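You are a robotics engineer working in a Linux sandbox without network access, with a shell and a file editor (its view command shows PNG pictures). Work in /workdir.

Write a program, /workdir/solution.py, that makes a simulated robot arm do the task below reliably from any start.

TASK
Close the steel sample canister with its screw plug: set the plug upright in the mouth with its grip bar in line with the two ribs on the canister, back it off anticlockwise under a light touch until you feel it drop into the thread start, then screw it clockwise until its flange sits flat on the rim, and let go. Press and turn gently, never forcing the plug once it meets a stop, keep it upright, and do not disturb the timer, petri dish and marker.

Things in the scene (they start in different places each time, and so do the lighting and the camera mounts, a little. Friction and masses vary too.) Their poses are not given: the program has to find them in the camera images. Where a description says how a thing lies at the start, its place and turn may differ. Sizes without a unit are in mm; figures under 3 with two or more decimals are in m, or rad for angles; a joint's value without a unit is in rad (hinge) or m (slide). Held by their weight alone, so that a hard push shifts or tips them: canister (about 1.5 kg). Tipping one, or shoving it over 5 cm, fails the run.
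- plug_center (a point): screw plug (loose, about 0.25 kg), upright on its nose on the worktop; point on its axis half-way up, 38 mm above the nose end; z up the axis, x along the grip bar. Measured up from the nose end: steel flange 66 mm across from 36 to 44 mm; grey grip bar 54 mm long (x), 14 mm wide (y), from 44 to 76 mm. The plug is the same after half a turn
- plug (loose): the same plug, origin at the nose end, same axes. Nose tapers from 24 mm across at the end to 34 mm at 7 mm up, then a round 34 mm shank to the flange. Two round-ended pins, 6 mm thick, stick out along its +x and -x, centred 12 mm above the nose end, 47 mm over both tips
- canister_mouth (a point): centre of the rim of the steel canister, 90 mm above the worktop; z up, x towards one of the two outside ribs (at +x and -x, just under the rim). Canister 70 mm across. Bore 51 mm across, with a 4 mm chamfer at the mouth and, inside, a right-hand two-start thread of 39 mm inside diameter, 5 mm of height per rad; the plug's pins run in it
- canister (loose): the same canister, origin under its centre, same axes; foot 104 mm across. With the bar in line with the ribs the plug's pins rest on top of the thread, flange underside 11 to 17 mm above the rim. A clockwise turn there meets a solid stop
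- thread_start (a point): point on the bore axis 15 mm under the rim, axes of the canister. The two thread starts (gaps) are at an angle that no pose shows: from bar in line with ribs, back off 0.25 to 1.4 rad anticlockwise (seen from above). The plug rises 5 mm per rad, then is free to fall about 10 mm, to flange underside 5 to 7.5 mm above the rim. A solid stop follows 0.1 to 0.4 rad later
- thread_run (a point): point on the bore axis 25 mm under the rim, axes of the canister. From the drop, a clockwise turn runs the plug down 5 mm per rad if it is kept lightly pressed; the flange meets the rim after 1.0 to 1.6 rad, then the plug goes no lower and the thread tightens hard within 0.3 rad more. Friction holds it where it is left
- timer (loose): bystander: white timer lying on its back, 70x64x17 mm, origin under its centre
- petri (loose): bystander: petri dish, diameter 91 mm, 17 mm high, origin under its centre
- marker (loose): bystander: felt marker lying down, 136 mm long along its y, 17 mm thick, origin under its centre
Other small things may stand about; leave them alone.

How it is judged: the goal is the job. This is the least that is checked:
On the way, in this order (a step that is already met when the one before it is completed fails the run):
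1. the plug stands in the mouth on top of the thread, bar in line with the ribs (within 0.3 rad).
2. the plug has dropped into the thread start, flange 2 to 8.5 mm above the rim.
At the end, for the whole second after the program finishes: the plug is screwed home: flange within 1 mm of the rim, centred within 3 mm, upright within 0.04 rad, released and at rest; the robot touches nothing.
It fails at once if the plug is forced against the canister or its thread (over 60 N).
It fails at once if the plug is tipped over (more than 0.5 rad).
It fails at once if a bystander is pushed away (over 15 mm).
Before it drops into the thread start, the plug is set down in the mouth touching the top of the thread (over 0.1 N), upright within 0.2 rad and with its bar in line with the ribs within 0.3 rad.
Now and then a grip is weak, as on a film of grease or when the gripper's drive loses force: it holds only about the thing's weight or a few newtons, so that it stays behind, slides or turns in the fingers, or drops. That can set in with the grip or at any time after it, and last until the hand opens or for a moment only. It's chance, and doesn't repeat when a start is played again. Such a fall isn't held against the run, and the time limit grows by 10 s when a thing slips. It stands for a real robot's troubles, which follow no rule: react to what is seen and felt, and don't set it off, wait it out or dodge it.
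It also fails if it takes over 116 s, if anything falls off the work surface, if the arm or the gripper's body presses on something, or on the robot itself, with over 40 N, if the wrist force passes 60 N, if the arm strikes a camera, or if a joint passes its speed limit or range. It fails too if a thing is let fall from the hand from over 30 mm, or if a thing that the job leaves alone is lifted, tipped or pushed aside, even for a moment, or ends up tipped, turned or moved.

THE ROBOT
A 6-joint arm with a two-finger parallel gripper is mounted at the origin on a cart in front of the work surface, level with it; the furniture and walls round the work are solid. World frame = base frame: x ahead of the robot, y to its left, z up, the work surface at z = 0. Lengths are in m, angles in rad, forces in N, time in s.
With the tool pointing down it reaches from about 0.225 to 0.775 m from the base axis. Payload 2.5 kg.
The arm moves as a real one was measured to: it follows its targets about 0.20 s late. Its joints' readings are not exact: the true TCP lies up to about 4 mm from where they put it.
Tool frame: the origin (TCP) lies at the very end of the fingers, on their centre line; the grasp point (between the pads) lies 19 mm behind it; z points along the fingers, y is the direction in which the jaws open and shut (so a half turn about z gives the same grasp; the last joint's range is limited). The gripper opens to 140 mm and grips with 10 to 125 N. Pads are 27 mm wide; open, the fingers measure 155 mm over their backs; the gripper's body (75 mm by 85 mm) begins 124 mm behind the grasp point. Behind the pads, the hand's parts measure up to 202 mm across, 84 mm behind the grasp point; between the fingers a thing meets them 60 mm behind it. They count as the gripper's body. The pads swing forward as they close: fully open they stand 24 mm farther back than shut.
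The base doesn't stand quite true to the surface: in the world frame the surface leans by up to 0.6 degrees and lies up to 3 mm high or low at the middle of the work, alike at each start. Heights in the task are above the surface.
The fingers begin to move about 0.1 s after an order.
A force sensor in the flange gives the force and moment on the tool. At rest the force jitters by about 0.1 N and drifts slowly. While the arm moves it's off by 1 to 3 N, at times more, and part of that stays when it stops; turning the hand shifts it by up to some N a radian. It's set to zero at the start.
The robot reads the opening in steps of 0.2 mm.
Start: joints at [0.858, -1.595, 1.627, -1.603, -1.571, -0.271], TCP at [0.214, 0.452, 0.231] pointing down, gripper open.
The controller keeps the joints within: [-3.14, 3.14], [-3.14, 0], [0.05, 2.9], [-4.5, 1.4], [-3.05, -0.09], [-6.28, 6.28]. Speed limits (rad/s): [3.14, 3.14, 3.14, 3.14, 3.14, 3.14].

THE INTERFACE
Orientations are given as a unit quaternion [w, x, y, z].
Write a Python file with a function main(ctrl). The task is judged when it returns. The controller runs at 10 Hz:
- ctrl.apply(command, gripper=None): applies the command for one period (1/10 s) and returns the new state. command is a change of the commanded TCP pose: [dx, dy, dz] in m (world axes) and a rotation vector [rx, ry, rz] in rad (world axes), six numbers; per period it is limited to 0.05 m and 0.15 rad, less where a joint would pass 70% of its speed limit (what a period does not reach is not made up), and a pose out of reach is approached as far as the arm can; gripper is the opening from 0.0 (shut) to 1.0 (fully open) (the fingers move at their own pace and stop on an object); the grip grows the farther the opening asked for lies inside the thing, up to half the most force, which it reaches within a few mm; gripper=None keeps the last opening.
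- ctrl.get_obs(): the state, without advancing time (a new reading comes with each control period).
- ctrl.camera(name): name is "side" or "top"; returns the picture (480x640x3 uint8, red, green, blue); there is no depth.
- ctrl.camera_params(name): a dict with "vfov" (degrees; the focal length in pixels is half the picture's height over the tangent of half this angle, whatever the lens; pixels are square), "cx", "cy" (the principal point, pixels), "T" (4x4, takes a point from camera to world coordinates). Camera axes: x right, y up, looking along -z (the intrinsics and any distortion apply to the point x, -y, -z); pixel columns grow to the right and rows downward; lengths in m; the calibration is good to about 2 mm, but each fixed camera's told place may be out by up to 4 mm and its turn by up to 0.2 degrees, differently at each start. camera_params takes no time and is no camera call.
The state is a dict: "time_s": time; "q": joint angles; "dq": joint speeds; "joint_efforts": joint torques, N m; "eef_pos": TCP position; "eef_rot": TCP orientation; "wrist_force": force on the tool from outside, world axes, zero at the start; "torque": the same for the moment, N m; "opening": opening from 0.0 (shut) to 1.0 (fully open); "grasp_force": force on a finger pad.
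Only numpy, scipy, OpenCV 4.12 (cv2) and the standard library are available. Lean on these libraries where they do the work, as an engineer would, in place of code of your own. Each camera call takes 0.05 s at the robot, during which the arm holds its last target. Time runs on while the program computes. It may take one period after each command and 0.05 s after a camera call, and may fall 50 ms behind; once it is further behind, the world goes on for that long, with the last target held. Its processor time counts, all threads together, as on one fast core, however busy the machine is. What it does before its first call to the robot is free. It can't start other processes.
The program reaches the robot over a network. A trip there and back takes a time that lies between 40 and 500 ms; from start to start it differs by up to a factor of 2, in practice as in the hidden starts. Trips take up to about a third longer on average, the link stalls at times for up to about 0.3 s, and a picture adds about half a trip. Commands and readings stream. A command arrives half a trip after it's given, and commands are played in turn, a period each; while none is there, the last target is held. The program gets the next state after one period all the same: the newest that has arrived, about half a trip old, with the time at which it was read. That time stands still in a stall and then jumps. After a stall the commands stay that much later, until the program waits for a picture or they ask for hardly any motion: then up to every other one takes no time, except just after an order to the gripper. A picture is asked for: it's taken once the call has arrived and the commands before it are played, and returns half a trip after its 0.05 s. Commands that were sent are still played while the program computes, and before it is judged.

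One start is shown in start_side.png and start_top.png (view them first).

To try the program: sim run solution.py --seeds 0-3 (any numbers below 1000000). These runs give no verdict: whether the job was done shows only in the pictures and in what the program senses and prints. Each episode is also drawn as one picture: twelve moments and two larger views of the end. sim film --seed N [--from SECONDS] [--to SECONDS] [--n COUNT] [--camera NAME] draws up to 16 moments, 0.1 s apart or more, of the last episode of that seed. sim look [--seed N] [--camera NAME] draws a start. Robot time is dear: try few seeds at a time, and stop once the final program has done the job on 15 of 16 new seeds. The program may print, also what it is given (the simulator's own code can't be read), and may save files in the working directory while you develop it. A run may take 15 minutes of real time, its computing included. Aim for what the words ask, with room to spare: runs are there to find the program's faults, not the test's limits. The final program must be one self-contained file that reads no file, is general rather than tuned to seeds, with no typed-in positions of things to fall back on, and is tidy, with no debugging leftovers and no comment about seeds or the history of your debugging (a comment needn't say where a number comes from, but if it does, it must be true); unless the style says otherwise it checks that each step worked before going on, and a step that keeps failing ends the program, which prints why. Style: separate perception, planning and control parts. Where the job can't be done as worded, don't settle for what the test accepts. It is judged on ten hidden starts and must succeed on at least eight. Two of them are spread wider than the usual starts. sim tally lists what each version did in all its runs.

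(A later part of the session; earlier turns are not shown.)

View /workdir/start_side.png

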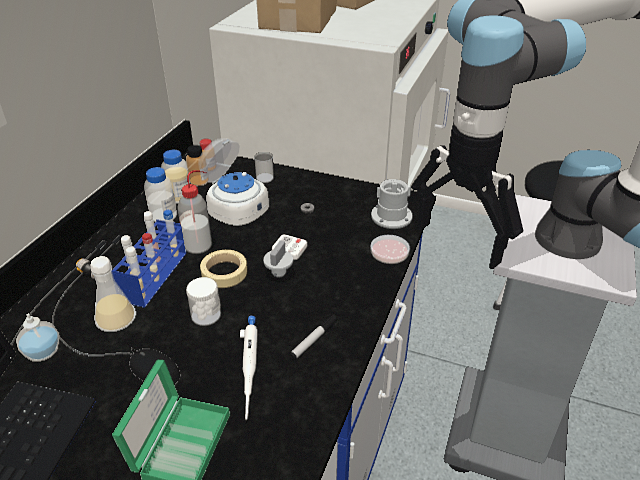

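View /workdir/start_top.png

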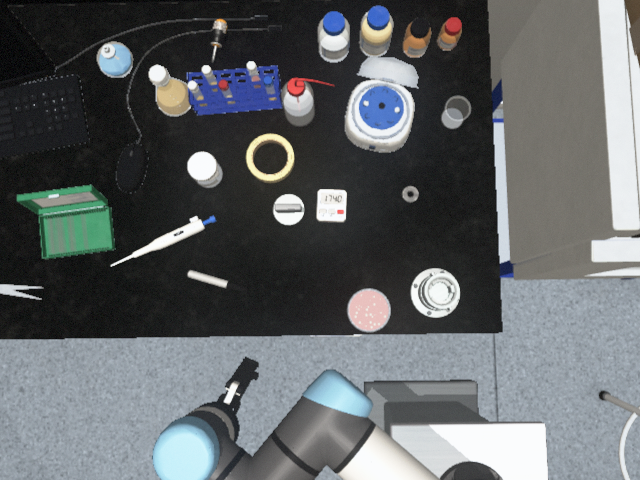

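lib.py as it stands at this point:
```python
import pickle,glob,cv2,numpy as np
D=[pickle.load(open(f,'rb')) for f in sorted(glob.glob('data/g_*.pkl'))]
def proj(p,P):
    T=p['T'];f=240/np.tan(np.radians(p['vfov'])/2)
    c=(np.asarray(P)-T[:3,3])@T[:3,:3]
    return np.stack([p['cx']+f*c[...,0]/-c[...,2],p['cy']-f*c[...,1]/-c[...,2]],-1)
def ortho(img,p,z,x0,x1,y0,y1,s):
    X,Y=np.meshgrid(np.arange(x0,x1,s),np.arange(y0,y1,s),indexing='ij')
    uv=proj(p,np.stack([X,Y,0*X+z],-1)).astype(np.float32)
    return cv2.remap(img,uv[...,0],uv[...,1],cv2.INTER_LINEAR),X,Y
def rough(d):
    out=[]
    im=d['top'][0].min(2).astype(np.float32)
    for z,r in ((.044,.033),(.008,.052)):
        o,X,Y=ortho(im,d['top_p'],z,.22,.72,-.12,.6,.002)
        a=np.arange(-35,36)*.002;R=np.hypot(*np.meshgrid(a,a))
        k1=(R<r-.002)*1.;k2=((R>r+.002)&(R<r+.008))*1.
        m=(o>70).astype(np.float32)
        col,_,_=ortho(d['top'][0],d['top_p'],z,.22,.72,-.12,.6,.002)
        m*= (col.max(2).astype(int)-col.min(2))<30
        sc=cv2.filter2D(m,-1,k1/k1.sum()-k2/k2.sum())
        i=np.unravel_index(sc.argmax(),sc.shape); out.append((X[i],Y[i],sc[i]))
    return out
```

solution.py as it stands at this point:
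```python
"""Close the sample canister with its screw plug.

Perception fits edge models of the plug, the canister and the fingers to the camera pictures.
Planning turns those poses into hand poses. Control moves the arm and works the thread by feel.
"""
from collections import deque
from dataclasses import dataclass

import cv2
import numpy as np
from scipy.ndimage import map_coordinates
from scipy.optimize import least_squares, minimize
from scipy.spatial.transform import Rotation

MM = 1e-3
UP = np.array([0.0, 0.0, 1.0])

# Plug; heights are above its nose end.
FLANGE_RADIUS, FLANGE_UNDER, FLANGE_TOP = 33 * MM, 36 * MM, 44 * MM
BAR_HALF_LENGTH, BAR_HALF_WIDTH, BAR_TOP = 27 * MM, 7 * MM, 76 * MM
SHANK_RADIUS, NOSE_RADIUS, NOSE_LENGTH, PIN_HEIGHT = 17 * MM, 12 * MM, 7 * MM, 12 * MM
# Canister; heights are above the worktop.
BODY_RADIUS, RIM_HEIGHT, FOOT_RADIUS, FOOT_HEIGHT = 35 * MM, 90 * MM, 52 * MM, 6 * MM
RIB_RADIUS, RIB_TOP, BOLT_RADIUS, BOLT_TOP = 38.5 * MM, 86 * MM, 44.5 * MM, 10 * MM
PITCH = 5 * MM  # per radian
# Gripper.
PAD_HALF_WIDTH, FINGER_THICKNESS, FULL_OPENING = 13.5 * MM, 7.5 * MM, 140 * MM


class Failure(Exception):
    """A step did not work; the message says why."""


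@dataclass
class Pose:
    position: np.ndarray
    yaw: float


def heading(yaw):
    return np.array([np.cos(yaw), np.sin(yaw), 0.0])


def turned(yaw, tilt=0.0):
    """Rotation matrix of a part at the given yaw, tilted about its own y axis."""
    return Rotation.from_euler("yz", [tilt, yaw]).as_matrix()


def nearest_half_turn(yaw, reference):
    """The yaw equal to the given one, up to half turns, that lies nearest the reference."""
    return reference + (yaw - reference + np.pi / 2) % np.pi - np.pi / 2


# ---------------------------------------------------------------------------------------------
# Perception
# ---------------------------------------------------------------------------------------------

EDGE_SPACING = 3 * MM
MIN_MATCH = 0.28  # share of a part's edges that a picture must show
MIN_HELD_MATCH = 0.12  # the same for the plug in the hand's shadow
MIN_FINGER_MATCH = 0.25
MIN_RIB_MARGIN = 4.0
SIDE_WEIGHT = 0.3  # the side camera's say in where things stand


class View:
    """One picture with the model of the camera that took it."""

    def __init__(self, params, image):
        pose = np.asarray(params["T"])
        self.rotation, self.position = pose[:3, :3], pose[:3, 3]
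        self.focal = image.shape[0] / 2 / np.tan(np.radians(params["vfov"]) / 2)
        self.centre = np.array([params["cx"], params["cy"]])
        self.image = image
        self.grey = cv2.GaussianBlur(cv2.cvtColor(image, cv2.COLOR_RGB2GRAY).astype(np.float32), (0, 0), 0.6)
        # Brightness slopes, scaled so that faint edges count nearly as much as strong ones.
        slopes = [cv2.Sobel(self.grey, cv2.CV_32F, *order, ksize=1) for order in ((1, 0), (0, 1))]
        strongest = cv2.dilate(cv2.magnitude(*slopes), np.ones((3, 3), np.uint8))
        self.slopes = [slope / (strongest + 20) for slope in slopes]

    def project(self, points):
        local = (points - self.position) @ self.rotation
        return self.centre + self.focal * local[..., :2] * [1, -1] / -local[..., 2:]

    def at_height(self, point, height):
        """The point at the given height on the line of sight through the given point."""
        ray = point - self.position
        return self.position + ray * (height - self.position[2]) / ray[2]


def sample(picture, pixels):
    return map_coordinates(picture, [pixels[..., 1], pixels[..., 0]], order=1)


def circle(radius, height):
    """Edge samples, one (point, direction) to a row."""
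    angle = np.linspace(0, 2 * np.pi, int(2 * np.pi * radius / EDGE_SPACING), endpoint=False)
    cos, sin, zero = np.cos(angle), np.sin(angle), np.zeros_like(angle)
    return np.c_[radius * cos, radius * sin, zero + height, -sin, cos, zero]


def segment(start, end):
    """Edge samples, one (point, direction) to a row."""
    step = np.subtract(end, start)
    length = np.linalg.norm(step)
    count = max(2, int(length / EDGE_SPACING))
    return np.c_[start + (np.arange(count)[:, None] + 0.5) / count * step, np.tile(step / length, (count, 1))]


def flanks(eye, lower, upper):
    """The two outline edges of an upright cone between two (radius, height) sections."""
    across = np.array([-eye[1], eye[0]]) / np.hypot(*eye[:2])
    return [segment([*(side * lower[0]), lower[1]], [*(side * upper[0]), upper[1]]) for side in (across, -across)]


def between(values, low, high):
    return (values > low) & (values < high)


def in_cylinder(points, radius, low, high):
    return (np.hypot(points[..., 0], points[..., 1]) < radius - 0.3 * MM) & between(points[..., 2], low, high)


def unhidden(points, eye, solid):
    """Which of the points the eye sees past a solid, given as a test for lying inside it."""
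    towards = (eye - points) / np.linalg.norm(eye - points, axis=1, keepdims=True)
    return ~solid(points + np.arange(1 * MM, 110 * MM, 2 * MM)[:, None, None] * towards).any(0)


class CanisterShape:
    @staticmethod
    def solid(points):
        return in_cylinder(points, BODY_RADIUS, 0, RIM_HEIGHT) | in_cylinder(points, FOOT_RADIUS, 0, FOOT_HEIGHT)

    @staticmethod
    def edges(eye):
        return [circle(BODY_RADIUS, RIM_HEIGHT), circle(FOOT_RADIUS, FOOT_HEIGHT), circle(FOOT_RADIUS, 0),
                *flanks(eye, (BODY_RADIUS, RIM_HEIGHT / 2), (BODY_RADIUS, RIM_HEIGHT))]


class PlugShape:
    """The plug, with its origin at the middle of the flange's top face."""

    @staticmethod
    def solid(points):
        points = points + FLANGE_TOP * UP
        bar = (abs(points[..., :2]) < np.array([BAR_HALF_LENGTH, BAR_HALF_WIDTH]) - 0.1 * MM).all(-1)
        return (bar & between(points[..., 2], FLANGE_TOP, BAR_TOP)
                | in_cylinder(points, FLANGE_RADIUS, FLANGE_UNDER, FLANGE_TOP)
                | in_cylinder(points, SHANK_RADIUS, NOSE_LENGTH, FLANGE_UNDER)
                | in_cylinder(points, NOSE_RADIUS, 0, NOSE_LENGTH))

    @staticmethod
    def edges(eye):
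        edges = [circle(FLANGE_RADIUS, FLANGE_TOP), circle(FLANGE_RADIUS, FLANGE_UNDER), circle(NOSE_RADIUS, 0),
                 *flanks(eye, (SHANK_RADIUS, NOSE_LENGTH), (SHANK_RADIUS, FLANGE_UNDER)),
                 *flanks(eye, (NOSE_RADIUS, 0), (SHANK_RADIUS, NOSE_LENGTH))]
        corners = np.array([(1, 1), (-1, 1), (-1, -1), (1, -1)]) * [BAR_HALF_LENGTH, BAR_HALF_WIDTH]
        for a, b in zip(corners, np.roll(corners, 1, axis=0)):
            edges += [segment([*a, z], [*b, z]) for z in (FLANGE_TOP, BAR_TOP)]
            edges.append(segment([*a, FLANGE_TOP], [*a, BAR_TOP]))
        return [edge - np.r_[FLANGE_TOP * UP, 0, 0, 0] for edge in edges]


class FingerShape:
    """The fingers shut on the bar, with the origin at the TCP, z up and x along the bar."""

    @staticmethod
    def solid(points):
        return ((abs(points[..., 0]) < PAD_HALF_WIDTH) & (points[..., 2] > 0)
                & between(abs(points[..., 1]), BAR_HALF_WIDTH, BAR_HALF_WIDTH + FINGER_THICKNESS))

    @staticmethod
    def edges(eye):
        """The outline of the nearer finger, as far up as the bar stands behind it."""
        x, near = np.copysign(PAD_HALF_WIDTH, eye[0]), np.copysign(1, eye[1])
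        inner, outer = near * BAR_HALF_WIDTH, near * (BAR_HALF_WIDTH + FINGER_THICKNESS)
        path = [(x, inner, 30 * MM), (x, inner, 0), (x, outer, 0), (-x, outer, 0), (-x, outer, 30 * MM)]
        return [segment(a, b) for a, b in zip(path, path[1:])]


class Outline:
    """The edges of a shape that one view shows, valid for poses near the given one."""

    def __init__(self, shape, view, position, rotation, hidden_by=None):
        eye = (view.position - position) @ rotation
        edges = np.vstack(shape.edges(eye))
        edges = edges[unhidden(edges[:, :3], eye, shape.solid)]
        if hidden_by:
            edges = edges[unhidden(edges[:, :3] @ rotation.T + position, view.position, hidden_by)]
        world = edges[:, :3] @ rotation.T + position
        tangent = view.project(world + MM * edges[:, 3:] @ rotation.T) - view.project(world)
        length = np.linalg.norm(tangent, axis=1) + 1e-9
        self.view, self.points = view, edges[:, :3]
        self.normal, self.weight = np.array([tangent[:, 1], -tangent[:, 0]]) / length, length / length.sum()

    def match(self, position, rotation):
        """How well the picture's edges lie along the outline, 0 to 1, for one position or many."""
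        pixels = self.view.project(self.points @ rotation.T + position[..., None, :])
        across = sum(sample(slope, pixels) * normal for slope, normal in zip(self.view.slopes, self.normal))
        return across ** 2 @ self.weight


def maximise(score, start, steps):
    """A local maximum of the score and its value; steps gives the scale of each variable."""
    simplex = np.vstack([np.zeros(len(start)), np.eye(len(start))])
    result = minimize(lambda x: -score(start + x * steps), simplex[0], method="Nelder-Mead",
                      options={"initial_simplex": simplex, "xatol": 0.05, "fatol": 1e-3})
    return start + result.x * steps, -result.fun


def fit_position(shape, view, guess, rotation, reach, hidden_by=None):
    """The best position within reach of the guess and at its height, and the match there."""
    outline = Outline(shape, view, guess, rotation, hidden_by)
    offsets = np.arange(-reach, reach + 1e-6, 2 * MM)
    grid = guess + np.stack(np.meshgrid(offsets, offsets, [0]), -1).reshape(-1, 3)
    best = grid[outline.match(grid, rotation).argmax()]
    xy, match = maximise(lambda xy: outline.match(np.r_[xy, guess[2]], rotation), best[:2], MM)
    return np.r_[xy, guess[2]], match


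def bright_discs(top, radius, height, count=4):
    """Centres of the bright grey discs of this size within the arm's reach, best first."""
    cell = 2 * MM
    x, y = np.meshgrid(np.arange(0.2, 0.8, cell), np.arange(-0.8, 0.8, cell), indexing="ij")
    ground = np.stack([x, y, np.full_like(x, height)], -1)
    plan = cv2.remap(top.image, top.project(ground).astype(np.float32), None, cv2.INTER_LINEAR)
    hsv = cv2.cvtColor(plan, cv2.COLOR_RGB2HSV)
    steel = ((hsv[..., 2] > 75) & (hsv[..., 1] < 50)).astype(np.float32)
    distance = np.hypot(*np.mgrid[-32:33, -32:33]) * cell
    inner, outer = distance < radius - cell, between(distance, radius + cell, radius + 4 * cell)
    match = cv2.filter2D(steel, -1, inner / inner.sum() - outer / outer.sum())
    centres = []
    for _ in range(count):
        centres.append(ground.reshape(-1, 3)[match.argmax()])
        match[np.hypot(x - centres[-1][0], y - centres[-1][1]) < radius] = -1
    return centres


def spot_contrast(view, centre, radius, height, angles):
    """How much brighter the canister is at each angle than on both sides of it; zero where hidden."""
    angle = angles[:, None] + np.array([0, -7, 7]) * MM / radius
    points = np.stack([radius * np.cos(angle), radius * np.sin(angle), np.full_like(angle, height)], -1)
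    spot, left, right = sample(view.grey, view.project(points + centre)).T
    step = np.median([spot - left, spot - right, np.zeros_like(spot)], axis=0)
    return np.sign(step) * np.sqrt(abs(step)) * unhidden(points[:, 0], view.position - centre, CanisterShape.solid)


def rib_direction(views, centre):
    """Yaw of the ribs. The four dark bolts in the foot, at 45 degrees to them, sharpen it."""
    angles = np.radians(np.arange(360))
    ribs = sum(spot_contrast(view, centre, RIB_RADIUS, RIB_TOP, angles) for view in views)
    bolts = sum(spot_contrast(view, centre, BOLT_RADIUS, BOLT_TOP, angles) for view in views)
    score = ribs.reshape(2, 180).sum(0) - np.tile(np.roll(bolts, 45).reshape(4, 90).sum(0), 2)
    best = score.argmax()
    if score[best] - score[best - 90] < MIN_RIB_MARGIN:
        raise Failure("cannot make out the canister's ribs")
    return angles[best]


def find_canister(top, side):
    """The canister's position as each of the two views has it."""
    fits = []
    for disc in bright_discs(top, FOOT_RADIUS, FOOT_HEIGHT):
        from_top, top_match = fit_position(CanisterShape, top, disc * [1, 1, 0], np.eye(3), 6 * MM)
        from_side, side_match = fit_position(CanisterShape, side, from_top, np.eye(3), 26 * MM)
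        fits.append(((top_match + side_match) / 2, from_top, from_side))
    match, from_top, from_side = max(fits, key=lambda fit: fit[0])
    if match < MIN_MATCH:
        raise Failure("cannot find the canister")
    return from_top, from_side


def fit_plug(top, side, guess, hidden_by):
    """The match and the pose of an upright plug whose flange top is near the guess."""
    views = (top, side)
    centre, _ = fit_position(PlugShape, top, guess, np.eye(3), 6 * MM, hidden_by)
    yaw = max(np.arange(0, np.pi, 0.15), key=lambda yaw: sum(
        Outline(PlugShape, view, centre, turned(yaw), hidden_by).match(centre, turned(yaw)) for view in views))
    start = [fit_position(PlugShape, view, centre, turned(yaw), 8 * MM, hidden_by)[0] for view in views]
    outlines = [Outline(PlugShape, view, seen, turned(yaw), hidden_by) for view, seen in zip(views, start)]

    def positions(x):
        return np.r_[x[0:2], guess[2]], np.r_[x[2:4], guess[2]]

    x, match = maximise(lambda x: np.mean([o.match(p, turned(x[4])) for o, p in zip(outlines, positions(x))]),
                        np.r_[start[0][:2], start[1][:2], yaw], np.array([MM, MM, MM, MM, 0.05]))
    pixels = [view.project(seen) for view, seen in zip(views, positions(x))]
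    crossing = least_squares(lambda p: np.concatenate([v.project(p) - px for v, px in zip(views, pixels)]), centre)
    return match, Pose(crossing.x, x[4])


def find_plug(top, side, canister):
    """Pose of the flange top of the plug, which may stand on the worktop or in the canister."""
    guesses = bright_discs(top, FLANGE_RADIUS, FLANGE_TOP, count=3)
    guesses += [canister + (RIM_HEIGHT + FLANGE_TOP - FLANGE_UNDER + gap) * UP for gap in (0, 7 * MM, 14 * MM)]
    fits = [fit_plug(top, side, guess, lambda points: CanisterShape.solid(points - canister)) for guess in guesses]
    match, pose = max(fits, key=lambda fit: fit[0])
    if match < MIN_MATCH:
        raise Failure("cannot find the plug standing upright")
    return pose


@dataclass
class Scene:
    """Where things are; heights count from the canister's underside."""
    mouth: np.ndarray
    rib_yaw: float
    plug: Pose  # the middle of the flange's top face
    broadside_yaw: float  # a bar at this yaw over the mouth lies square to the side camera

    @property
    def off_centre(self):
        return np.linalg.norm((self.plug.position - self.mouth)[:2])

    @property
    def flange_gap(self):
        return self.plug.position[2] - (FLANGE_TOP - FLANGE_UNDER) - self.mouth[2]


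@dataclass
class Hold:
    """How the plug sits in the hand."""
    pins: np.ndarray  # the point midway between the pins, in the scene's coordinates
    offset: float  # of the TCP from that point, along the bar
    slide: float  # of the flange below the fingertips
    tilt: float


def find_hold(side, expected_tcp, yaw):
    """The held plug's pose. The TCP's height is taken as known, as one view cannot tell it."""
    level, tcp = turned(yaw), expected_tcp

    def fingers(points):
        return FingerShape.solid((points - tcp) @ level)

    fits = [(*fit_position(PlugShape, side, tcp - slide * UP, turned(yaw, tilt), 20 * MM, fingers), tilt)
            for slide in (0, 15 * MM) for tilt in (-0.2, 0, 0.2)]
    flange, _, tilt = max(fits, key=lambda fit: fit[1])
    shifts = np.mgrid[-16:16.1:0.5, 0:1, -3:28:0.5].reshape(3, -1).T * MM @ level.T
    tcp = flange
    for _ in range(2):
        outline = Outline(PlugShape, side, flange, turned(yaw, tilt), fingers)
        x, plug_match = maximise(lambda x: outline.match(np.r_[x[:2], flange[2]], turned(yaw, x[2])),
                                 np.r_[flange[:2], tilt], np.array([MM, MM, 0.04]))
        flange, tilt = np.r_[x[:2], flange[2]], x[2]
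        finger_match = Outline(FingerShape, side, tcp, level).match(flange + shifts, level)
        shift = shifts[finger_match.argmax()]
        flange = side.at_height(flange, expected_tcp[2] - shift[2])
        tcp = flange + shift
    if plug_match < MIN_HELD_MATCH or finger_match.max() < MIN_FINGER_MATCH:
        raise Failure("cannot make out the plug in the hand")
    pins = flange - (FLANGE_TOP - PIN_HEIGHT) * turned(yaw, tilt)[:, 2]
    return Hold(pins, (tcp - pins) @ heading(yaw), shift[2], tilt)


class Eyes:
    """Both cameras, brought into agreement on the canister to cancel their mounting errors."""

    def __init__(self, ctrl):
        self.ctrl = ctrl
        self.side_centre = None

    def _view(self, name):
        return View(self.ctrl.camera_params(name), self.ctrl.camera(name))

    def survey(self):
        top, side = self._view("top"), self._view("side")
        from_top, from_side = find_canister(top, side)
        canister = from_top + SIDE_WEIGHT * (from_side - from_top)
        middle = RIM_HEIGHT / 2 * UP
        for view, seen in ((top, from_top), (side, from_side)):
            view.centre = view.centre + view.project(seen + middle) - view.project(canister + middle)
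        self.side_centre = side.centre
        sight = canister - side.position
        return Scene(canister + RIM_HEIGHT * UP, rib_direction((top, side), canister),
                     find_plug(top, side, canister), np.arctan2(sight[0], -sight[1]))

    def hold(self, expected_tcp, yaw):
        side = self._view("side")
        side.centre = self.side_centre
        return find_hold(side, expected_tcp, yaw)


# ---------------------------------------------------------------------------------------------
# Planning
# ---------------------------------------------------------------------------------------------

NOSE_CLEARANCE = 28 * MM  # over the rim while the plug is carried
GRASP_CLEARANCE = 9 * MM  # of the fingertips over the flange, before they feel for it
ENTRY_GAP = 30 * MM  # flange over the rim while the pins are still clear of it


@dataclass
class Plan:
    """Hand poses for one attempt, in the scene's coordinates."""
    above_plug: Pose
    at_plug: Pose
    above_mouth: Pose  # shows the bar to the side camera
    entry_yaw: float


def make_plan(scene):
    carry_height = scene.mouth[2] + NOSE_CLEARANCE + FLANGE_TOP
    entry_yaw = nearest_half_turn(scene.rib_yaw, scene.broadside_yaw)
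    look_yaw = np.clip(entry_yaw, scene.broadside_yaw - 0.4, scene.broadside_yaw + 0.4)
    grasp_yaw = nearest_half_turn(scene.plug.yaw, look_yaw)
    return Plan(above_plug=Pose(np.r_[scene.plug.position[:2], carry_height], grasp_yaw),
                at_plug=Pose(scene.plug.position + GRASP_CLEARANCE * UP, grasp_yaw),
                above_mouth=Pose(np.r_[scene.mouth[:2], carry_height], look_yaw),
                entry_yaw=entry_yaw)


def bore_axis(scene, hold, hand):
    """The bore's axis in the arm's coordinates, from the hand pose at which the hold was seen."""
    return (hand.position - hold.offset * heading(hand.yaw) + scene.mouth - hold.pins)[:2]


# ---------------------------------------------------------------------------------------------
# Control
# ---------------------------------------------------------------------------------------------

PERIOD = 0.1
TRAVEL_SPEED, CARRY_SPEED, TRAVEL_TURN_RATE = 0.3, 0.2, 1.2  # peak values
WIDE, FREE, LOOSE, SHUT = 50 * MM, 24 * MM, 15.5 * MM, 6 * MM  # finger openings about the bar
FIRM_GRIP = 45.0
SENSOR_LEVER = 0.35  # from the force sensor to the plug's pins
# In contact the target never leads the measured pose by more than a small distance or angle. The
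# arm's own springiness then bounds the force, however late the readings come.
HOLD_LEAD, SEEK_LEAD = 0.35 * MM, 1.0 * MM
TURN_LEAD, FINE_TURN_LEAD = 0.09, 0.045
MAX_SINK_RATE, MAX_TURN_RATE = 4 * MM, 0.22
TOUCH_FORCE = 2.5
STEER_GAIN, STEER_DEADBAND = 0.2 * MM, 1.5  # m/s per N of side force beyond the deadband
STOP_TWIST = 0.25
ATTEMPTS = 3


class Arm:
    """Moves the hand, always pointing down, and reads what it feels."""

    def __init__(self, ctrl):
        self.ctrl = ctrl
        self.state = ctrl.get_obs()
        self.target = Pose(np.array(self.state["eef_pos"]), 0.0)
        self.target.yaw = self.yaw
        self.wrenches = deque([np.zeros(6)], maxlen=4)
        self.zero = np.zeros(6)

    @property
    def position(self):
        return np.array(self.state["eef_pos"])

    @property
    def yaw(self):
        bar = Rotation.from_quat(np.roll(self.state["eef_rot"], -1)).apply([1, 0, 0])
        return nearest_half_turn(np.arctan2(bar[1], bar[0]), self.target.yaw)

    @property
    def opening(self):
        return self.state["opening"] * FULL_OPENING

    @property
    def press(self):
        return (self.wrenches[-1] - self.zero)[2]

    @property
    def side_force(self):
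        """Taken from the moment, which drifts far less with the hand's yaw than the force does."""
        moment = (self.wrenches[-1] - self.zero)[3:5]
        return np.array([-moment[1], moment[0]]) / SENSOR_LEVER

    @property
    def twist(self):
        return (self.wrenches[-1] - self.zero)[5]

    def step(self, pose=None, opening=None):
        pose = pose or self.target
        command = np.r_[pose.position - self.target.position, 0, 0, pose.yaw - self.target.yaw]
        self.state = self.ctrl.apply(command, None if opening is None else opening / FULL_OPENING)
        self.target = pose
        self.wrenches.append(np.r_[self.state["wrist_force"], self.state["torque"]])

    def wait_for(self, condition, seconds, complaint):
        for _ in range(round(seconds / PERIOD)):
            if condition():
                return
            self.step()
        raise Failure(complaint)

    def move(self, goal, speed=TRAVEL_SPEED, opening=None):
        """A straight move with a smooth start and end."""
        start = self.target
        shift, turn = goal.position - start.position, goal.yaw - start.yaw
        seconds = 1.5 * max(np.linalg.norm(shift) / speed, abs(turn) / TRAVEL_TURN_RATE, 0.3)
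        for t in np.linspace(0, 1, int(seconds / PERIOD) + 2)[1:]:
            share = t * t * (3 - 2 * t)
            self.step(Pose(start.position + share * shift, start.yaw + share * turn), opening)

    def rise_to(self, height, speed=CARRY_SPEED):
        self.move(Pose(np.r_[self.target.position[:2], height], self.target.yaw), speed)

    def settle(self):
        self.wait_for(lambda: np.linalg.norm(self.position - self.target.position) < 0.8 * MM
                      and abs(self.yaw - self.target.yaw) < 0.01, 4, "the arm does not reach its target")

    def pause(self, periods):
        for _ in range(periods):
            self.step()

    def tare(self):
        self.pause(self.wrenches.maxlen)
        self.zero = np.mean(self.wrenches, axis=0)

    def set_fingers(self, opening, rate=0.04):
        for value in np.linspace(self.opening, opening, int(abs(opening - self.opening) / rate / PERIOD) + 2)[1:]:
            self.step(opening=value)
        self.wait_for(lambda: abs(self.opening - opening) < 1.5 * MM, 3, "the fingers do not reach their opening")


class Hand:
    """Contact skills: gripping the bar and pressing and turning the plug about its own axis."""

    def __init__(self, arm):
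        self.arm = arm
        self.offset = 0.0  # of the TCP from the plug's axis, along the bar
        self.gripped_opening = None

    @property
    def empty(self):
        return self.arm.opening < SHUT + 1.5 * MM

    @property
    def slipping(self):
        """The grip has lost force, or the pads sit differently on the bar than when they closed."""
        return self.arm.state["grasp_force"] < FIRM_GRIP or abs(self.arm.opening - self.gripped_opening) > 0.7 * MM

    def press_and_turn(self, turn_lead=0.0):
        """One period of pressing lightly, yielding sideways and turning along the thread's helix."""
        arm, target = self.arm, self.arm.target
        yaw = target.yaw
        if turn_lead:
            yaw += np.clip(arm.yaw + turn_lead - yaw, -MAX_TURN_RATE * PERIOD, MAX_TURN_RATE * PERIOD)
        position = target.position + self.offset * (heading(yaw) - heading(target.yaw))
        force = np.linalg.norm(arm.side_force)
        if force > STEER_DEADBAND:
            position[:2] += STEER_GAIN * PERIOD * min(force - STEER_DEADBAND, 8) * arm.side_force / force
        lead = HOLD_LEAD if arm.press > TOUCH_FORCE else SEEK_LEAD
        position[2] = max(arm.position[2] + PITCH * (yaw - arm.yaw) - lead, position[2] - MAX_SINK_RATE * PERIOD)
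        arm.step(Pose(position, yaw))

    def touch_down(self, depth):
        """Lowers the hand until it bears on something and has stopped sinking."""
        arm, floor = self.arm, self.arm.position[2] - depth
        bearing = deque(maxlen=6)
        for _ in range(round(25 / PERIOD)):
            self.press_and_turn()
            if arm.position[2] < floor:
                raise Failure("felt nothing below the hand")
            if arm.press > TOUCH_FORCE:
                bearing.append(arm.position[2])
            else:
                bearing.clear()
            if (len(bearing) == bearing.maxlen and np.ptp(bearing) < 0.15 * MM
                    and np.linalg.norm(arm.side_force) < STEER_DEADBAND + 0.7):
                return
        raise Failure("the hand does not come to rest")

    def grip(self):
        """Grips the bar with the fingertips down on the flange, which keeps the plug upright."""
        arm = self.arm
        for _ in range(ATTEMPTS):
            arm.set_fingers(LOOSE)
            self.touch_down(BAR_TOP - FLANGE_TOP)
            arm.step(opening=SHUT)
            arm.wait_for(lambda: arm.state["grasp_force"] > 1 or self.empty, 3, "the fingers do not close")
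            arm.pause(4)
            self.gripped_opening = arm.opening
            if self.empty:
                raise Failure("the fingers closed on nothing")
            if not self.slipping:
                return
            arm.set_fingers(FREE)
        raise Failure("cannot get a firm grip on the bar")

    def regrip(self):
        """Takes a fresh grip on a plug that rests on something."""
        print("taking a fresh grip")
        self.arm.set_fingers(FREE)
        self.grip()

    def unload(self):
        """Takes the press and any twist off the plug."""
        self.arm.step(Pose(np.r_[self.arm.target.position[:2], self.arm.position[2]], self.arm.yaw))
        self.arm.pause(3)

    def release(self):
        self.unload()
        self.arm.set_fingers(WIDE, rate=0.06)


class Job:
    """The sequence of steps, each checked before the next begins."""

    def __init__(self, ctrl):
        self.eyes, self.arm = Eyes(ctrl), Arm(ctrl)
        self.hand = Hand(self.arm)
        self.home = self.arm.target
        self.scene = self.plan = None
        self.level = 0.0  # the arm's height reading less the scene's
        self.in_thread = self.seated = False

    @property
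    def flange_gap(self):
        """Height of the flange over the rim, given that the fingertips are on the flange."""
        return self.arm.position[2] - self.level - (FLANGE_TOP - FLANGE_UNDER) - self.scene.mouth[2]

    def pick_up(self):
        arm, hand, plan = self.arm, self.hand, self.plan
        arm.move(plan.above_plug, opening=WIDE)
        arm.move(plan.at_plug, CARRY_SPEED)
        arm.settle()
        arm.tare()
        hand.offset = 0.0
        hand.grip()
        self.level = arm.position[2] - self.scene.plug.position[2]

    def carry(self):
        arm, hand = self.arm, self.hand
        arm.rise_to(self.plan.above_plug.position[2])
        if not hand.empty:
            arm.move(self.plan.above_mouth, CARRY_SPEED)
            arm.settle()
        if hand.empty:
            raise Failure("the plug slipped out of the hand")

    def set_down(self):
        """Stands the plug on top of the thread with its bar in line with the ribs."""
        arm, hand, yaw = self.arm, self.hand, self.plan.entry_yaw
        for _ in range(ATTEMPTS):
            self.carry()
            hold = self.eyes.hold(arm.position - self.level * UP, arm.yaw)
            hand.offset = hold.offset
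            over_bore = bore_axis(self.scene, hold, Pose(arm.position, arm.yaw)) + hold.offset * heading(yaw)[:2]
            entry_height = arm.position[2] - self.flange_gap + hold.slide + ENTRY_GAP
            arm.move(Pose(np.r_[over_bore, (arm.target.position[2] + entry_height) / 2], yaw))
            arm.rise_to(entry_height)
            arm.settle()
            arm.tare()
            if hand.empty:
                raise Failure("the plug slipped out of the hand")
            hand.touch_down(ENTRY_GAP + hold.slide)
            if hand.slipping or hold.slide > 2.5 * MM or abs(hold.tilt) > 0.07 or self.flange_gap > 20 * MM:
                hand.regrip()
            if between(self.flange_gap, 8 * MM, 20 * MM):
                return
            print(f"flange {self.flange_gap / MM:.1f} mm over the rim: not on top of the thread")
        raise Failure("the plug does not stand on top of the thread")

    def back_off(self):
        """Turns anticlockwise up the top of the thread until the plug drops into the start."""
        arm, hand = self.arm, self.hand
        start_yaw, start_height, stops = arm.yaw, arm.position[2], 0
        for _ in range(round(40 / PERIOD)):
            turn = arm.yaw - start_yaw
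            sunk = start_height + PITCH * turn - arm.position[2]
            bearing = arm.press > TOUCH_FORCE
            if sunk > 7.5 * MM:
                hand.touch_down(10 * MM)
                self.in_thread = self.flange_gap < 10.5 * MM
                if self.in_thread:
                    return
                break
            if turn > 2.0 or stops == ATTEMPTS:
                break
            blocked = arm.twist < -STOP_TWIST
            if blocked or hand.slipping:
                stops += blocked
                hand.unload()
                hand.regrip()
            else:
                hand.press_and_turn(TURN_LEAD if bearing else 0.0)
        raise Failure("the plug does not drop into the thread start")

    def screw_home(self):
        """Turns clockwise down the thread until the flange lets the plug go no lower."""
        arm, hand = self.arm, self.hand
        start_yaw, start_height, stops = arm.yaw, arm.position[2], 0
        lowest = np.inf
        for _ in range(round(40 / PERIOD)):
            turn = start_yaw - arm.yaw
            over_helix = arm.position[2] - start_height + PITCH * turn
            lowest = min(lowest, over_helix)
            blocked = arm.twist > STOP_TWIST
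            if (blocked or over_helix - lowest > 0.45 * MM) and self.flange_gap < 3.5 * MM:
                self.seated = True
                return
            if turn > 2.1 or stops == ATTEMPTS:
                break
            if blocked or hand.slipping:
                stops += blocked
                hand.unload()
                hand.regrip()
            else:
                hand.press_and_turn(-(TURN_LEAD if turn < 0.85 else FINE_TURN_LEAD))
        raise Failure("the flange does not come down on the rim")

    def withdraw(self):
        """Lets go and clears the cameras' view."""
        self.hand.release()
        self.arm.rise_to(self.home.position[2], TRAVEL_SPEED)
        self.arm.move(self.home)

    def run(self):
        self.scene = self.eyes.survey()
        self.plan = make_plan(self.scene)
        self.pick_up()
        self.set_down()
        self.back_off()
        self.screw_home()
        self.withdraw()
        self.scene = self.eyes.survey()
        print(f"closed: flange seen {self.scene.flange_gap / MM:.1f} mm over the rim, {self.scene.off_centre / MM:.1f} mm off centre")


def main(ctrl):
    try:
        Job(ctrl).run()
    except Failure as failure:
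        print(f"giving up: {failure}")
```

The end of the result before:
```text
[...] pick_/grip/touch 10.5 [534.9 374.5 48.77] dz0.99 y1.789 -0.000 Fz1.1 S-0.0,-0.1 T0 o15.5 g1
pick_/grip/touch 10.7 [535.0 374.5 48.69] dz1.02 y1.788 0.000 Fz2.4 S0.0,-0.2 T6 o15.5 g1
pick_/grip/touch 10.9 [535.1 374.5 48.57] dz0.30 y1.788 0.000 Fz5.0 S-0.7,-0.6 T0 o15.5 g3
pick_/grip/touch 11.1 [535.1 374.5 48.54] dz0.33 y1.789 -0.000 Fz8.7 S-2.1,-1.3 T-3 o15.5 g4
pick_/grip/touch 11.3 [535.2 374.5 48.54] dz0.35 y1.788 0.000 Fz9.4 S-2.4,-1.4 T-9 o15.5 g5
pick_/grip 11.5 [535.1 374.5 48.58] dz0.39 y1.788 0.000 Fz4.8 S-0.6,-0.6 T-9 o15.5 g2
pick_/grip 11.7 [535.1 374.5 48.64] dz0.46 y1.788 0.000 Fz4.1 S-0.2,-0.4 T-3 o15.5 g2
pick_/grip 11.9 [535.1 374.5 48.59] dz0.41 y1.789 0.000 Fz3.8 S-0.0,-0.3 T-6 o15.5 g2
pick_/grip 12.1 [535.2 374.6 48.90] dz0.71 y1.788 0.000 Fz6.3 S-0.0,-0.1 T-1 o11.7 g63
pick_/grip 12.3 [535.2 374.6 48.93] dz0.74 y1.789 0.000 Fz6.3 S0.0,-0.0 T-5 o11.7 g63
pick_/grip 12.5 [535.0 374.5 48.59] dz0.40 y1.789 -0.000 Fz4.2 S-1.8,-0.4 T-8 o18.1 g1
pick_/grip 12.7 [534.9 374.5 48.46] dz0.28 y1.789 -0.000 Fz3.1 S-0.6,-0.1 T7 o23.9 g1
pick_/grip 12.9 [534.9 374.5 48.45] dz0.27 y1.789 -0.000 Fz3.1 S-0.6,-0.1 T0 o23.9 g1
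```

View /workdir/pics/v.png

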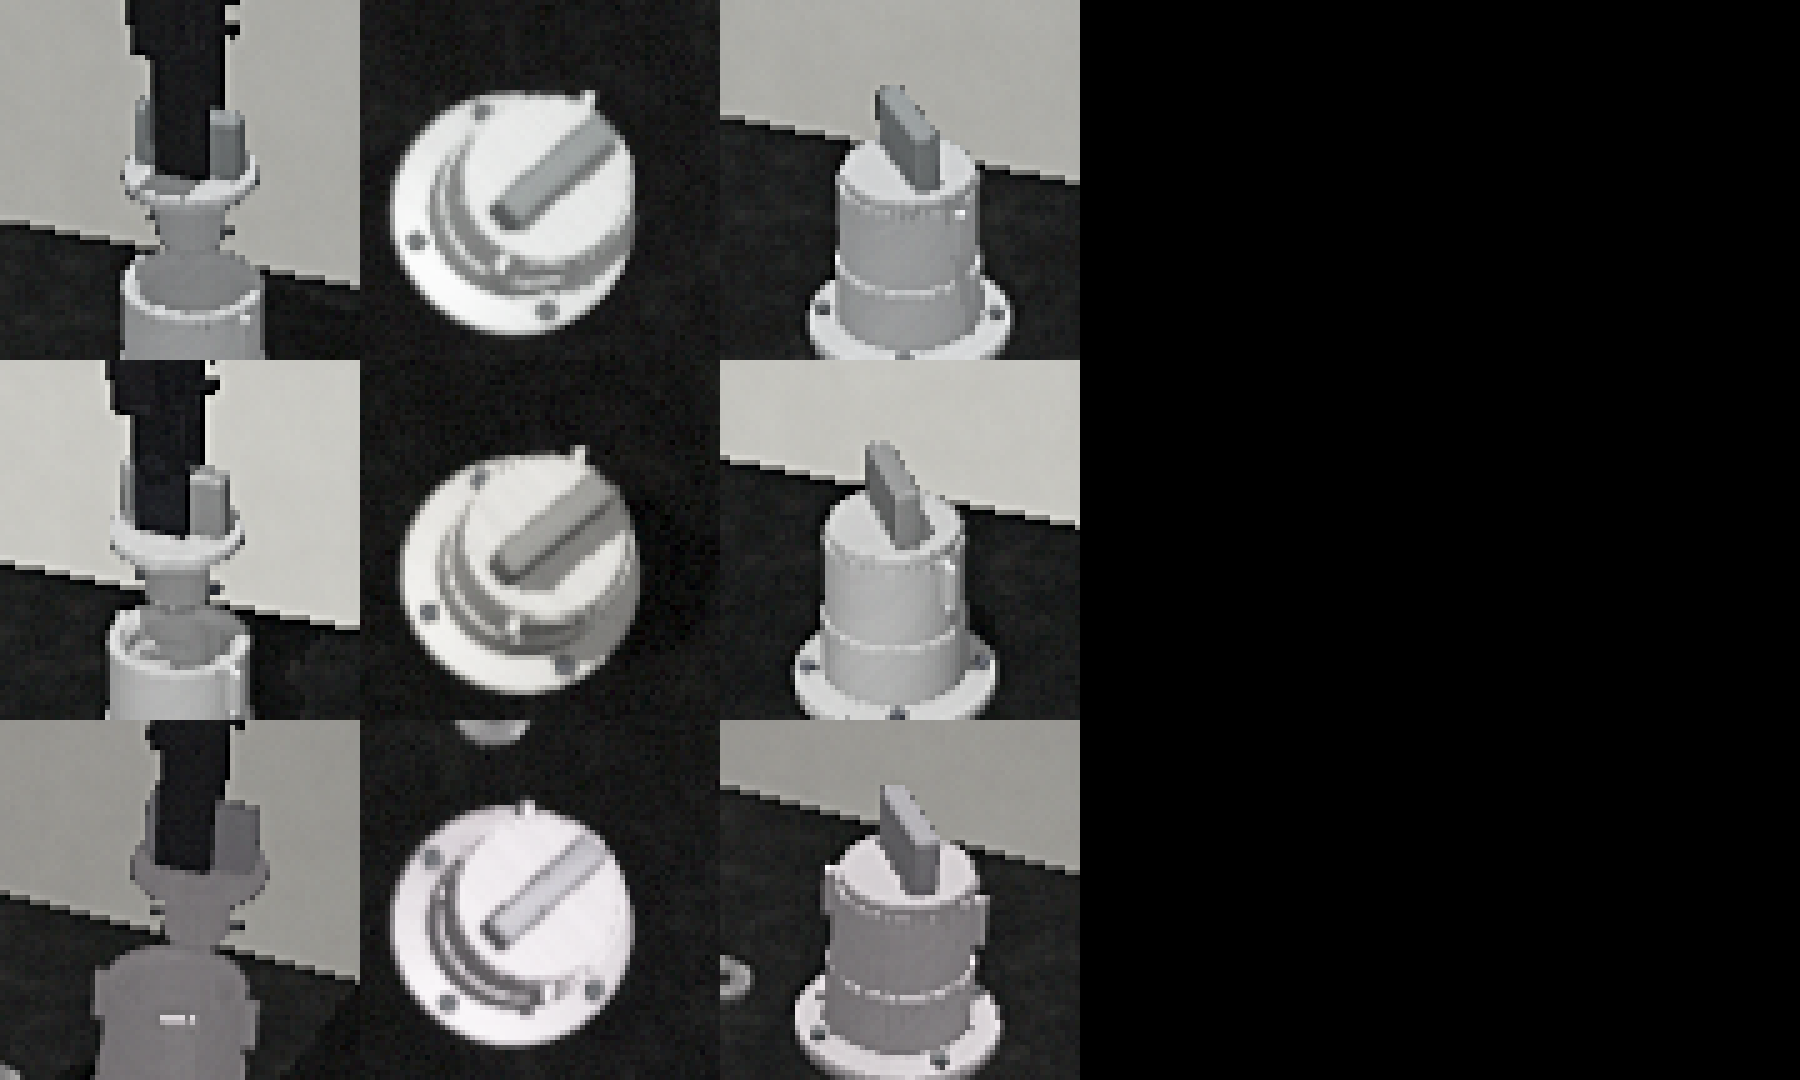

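```bash
cd /workdir; cat > t6.py <<'E'
import pickle,sys
from solution import *
from lib import D
np.set_printoptions(precision=1,suppress=True)
print(sorted(round(float(d['obs2']['time_s']),1) for d in D))
for key in sys.argv[1:]:
    log,pics,par=pickle.load(open('data/r_%s.pkl'%key,'rb'))
    a=find_canister(View(par['top'],pics[0][2]),View(par['side'],pics[1][2]))
    top,side=View(par['top'],pics[-2][2]),View(par['side'],pics[-1][2])
    b=find_canister(top,side);print(key,(np.array(b)-a)[:,:2].ravel()*1e3)
    for c in (a,b):
        top,side=View(par['top'],pics[-2][2]),View(par['side'],pics[-1][2]);can=c[0]+.3*(c[1]-c[0]);m=.045*UP
        for v,s in zip((top,side),c): v.centre=v.centre+v.project(s+m)-v.project(can+m)
        for gap in(0,.007,.014):
            mt,p=fit_plug(top,side,can+(.098+gap)*UP,lambda q:CanisterShape.solid(q-can));print('  %.2f'%mt,(p.position-can-.098*UP)*1e3,'%.2f'%p.yaw,end='')
        print()
    print([round(fit_plug(top,side,g,None)[0],2) for g in bright_discs(top,.033,.044,3)])
E
python3 t6.py 77966 03123 12433
```

```text
[1.6, 1.6, 1.9, 1.9, 2.0, 2.1, 2.2, 2.3, 2.4, 2.4, 2.5, 2.5, 2.5, 2.6, 2.6, 2.7]
77966 [-0.1  0.1  0.4 -1.6]
  0.27 [-2.2  0.2 -1.9] 2.27  0.28 [-1.   1.  -1.7] 2.28  0.26 [-1.   2.4  4.5] 2.30
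  0.27 [-1.9 -0.1 -3.2] 2.27  0.26 [-0.7  2.2  3.2] 2.30  0.26 [-0.7  2.2  3.3] 2.31
[np.float64(0.16), np.float64(0.14), np.float64(0.17)]
03123 [ 0.3 -0.2  0.7 -1.6]
  0.28 [-0.6  2.  -0.5] 2.21  0.27 [-0.5  1.7 -1. ] 2.22  0.24 [-1.   2.8  6.2] 2.21
  0.28 [-0.6  1.9 -1.7] 2.22  0.27 [-0.6  1.8 -2. ] 2.22  0.24 [-0.7  2.5  4.7] 2.18
[np.float64(0.14), np.float64(0.15), np.float64(0.07)]
12433 [-0.   1.   0.3  0.2]
  0.30 [-0.8  2.6 -1.2] 2.27  0.31 [-0.8  2.4 -1.5] 2.26  0.26 [-0.9  3.9  6.6] 2.26
  0.30 [-0.7  1.5 -1.8] 2.27  0.31 [-0.7  1.4 -2.1] 2.26  0.26 [-0.8  2.8  6. ] 2.26
[np.float64(0.14), np.float64(0.18), np.float64(0.16)]
```

```bash
cd /workdir; python3 - <<'E'
s=open('solution.py').read()
def rep(a,b):
    global s
    assert s.count(a)==1,(s.count(a),a)
    s=s.replace(a,b)
a=s.index('class PlugShape:');b=s.index('class FingerShape')
s=s[:a]+'''class BarShape:
    """The plug's grip bar, with the origin at the middle of the flange's top face."""

    @staticmethod
    def solid(points):
        inside = abs(points[..., :2]) < np.array([BAR_HALF_LENGTH, BAR_HALF_WIDTH]) - 0.1 * MM
        return inside.all(-1) & between(points[..., 2], 0, BAR_HEIGHT)

    @staticmethod
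    def edges(eye):
        corners = np.array([(1, 1), (-1, 1), (-1, -1), (1, -1)]) * [BAR_HALF_LENGTH, BAR_HALF_WIDTH]
        sides = [segment([*a, z], [*b, z]) for a, b in zip(corners, np.roll(corners, 1, axis=0))
                 for z in (0, BAR_HEIGHT)]
        return sides + [segment([*corner, 0], [*corner, BAR_HEIGHT]) for corner in corners]


class PlugShape:
    """The whole plug, in the bar's frame."""

    @staticmethod
    def solid(points):
        from_nose = points + FLANGE_TOP * UP
        return (BarShape.solid(points) | in_cylinder(from_nose, FLANGE_RADIUS, FLANGE_UNDER, FLANGE_TOP)
                | in_cylinder(from_nose, SHANK_RADIUS, NOSE_LENGTH, FLANGE_UNDER)
                | in_cylinder(from_nose, NOSE_RADIUS, 0, NOSE_LENGTH))

    @staticmethod
    def edges(eye):
        from_nose = [circle(FLANGE_RADIUS, FLANGE_TOP), circle(FLANGE_RADIUS, FLANGE_UNDER), circle(NOSE_RADIUS, 0),
                     *flanks(eye, (SHANK_RADIUS, NOSE_LENGTH), (SHANK_RADIUS, FLANGE_UNDER)),
                     *flanks(eye, (NOSE_RADIUS, 0), (SHANK_RADIUS, NOSE_LENGTH))]
        return BarShape.edges(eye) + [edge - np.r_[FLANGE_TOP * UP, 0, 0, 0] for edge in from_nose]


'''+s[b:]
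rep("BAR_HALF_LENGTH, BAR_HALF_WIDTH, BAR_TOP = 27 * MM, 7 * MM, 76 * MM","FLANGE_THICKNESS = FLANGE_TOP - FLANGE_UNDER\nBAR_HALF_LENGTH, BAR_HALF_WIDTH, BAR_HEIGHT = 27 * MM, 7 * MM, 32 * MM")
s=s.replace("(FLANGE_TOP - FLANGE_UNDER)","FLANGE_THICKNESS").replace("BAR_TOP - FLANGE_TOP","BAR_HEIGHT")
rep("# Gripper.\nPAD_HALF_WIDTH, FINGER_THICKNESS, FULL_OPENING = 13.5 * MM, 7.5 * MM, 140 * MM","# Gripper.\nPAD_HALF_WIDTH, FINGER_THICKNESS, FULL_OPENING = 13.5 * MM, 7.5 * MM, 140 * MM\nFINGER_END = 2.5 * MM  # how far short of the fingertip a finger's outline is seen to end")
rep("        path = [(x, inner, 30 * MM), (x, inner, 0), (x, outer, 0), (-x, outer, 0), (-x, outer, 30 * MM)]",
"        low, high = FINGER_END, BAR_HEIGHT\n        path = [(x, inner, high), (x, inner, low), (x, outer, low), (-x, outer, low), (-x, outer, high)]")
rep("(points[..., 2] > 0)\n","(points[..., 2] > FINGER_END)\n")
a=s.index('def fit_plug');b=s.index('@dataclass\nclass Scene')
s=s[:a]+'''def fit_plug(shape, top, side, guess, hidden_by=None):
    """The match and the pose of an upright plug whose flange top is near the guess."""
    views = (top, side)

    def fit_at(yaw):
        """Each view on its own, as the two need not quite agree."""
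        return [fit_position(shape, view, guess, turned(yaw), 10 * MM, hidden_by) for view in views]

    offsets = np.mgrid[-6:7:2, -6:7:2, 0:1].reshape(3, -1).T * MM
    yaw = max(np.arange(0, np.pi, 0.15), key=lambda yaw: sum(
        Outline(shape, view, guess, turned(yaw)).match(guess + offsets, turned(yaw)).max() for view in views))
    start = [position for position, _ in fit_at(yaw)]
    outlines = [Outline(shape, view, seen, turned(yaw), hidden_by) for view, seen in zip(views, start)]

    def positions(x):
        return np.r_[x[0:2], guess[2]], np.r_[x[2:4], guess[2]]

    x, match = maximise(lambda x: np.mean([o.match(p, turned(x[4])) for o, p in zip(outlines, positions(x))]),
                        np.r_[start[0][:2], start[1][:2], yaw], np.array([MM, MM, MM, MM, 0.05]))
    pixels = [view.project(seen) for view, seen in zip(views, positions(x))]
    crossing = least_squares(lambda p: np.concatenate([v.project(p) - px for v, px in zip(views, pixels)]), guess)
    return match, Pose(crossing.x, x[4])


def find_plug(top, side, mouth):
    """Pose of the flange top of the plug, which may stand on the worktop or in the canister."""
    fits = [fit_plug(PlugShape, top, side, disc) for disc in bright_discs(top, FLANGE_RADIUS, FLANGE_TOP, count=3)
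            if np.linalg.norm((disc - mouth)[:2]) > FOOT_RADIUS]
    if not any(match > MIN_MATCH for match, _ in fits):
        # Over the canister the flange's edges are easily taken for the rim's, so only the bar counts.
        fits = [fit_plug(BarShape, top, side, mouth + (FLANGE_THICKNESS + gap) * UP) for gap in (2 * MM, 12 * MM)]
    match, pose = max(fits, key=lambda fit: fit[0])
    if match < MIN_MATCH:
        raise Failure("cannot find the plug standing upright")
    return pose


'''+s[b:]
rep('''    def fit_at(yaw):
        """Each view on its own, as the two need not quite agree."""
        return [fit_position(shape, view, guess, turned(yaw), 10 * MM, hidden_by) for view in views]

''','')
rep("    views = (top, side)\n\n    offsets","    views = (top, side)\n    offsets")
rep("    start = [position for position, _ in fit_at(yaw)]\n    outlines = [Outline(shape, view, seen, turned(yaw), hidden_by)","    start = [fit_position(shape, view, guess, turned(yaw), 10 * MM)[0] for view in views]\n    outlines = [Outline(shape, view, seen, turned(yaw))")
rep("guess, hidden_by=None):\n    \"\"\"The match","guess):\n    \"\"\"The match")
rep("find_plug(top, side, canister), np","find_plug(top, side, mouth), np")
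rep("        return Scene(canister + RIM_HEIGHT * UP, rib","        mouth = canister + RIM_HEIGHT * UP\n        return Scene(mouth, rib")
open('solution.py','w').write(s)
E
cat > t6.py <<'E'
import pickle,sys,glob
from solution import *
from lib import D
np.set_printoptions(precision=1,suppress=True)
def go(par,ims):
    top,side=View(par['top'],ims[0]),View(par['side'],ims[1]);c=find_canister(top,side);can=c[0]+.3*(c[1]-c[0]);m=.045*UP
    for v,s in zip((top,side),c): v.centre=v.centre+v.project(s+m)-v.project(can+m)
    for gap in(.002,.012):
        mt,p=fit_plug(BarShape,top,side,can+(.098+gap)*UP);print('  %.2f'%mt,(p.position-can-.098*UP)*1e3,'%.2f'%p.yaw,end='')
    print(np.array([fit_plug(PlugShape,top,side,g)[0] for g in bright_discs(top,.033,.044,3)])*100)
for key in sys.argv[1:]:
    log,pics,par=pickle.load(open('data/r_%s.pkl'%key,'rb'))
    go(par,[pics[-2][2],pics[-1][2]])
for d in D: go({n:d[n+'_p'] for n in('top','side')},[d['top'][0],d['side'][0]])
E
python3 t6.py 77966 03123 12433
```

```text
  0.32 [-6.3  6.   2.1] 2.27  0.31 [-6.2  5.9  2. ] 2.26[16.2 15.  20. ]
  0.29 [-7.  -2.2 -4.1] 2.23  0.28 [-6.8 -2.6 -4.4] 2.24[15.7 16.1  8.6]
  0.30 [-4.2  7.3  3.3] 2.27  0.31 [-0.7  1.9 -0.2] 2.26[15.5 15.5 19. ]
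  0.11 [-1.  -6.7 -8. ] 0.59  0.12 [ 12.9 -12.6  -4.4] 0.93[43.2 16.1 15. ]
  0.14 [  8.5  -6.1 -10.7] 1.06  0.13 [11.5 -3.9  3.2] 1.07[43.8 19.  15.4]
  0.13 [ 7.8 -3.5 -3.1] 1.05  0.13 [ 0.7 -7.6 10.9] 0.60[39.3 15.8 16.1]
  0.14 [ 4.3 -9.9 -8.7] 0.60  0.14 [10.5 -2.8 11.5] 0.88[47.9 15.7 15.6]
  0.13 [ 11.2 -14.3 -14. ] 0.61  0.13 [  8.  -11.6   5.1] 0.43[44.3 14.7 15.7]
  0.16 [ 5.4 -6.  -1. ] 0.58  0.17 [  5.7 -12.1  -1.4] 0.80[46.9 15.5  5.5]
  0.13 [-3.9 -8.5 -0.5] 0.16  0.14 [  2.1 -12.9   8.6] 0.24[44.  15.2 16. ]
  0.17 [ 0.1 -7.3 -7.5] 0.27  0.15 [ 5.9 -6.   1.7] 0.75[46.9 15.7 15.9]
  0.14 [-2.4 -8.3 -4.8] 0.03  0.12 [  8.1 -10.8   3.8] 1.07[44.  15.4  5.5]
  0.13 [10.3 -4.7 -6.2] 1.07  0.13 [ 9.8 -2.3  3. ] 1.06[45.4 15.3 17. ]
  0.13 [ 7.1 -6.2 -7.6] 0.79  0.13 [ 8.8 -4.1  0.5] 0.80[39.2 14.8 14.4]
  0.12 [ 13.5 -10.6  -3.9] 0.59  0.11 [ 10.8 -12.7  -3.9] 0.47[40.2 14.7 17.3]
  0.15 [ 5.9 -7.6 -1.6] 0.59  0.15 [ 2.4 -7.7  1.3] 0.58[47.4 15.2 14.9]
  0.14 [  7.  -10.2 -12.6] 0.39  0.15 [ 4.6 -8.5 10.6] 0.46[47.  15.5 16.8]
  0.12 [10.7 -3.4 -6.1] 1.12  0.12 [-1.6  5.7 18.9] 1.37[41.6 16.2 20.4]
  0.15 [ 3.9 -3.1  2.5] 0.60  0.15 [ 0.1 -6.2 10.8] 0.30[46.2 16.7 15. ]
```

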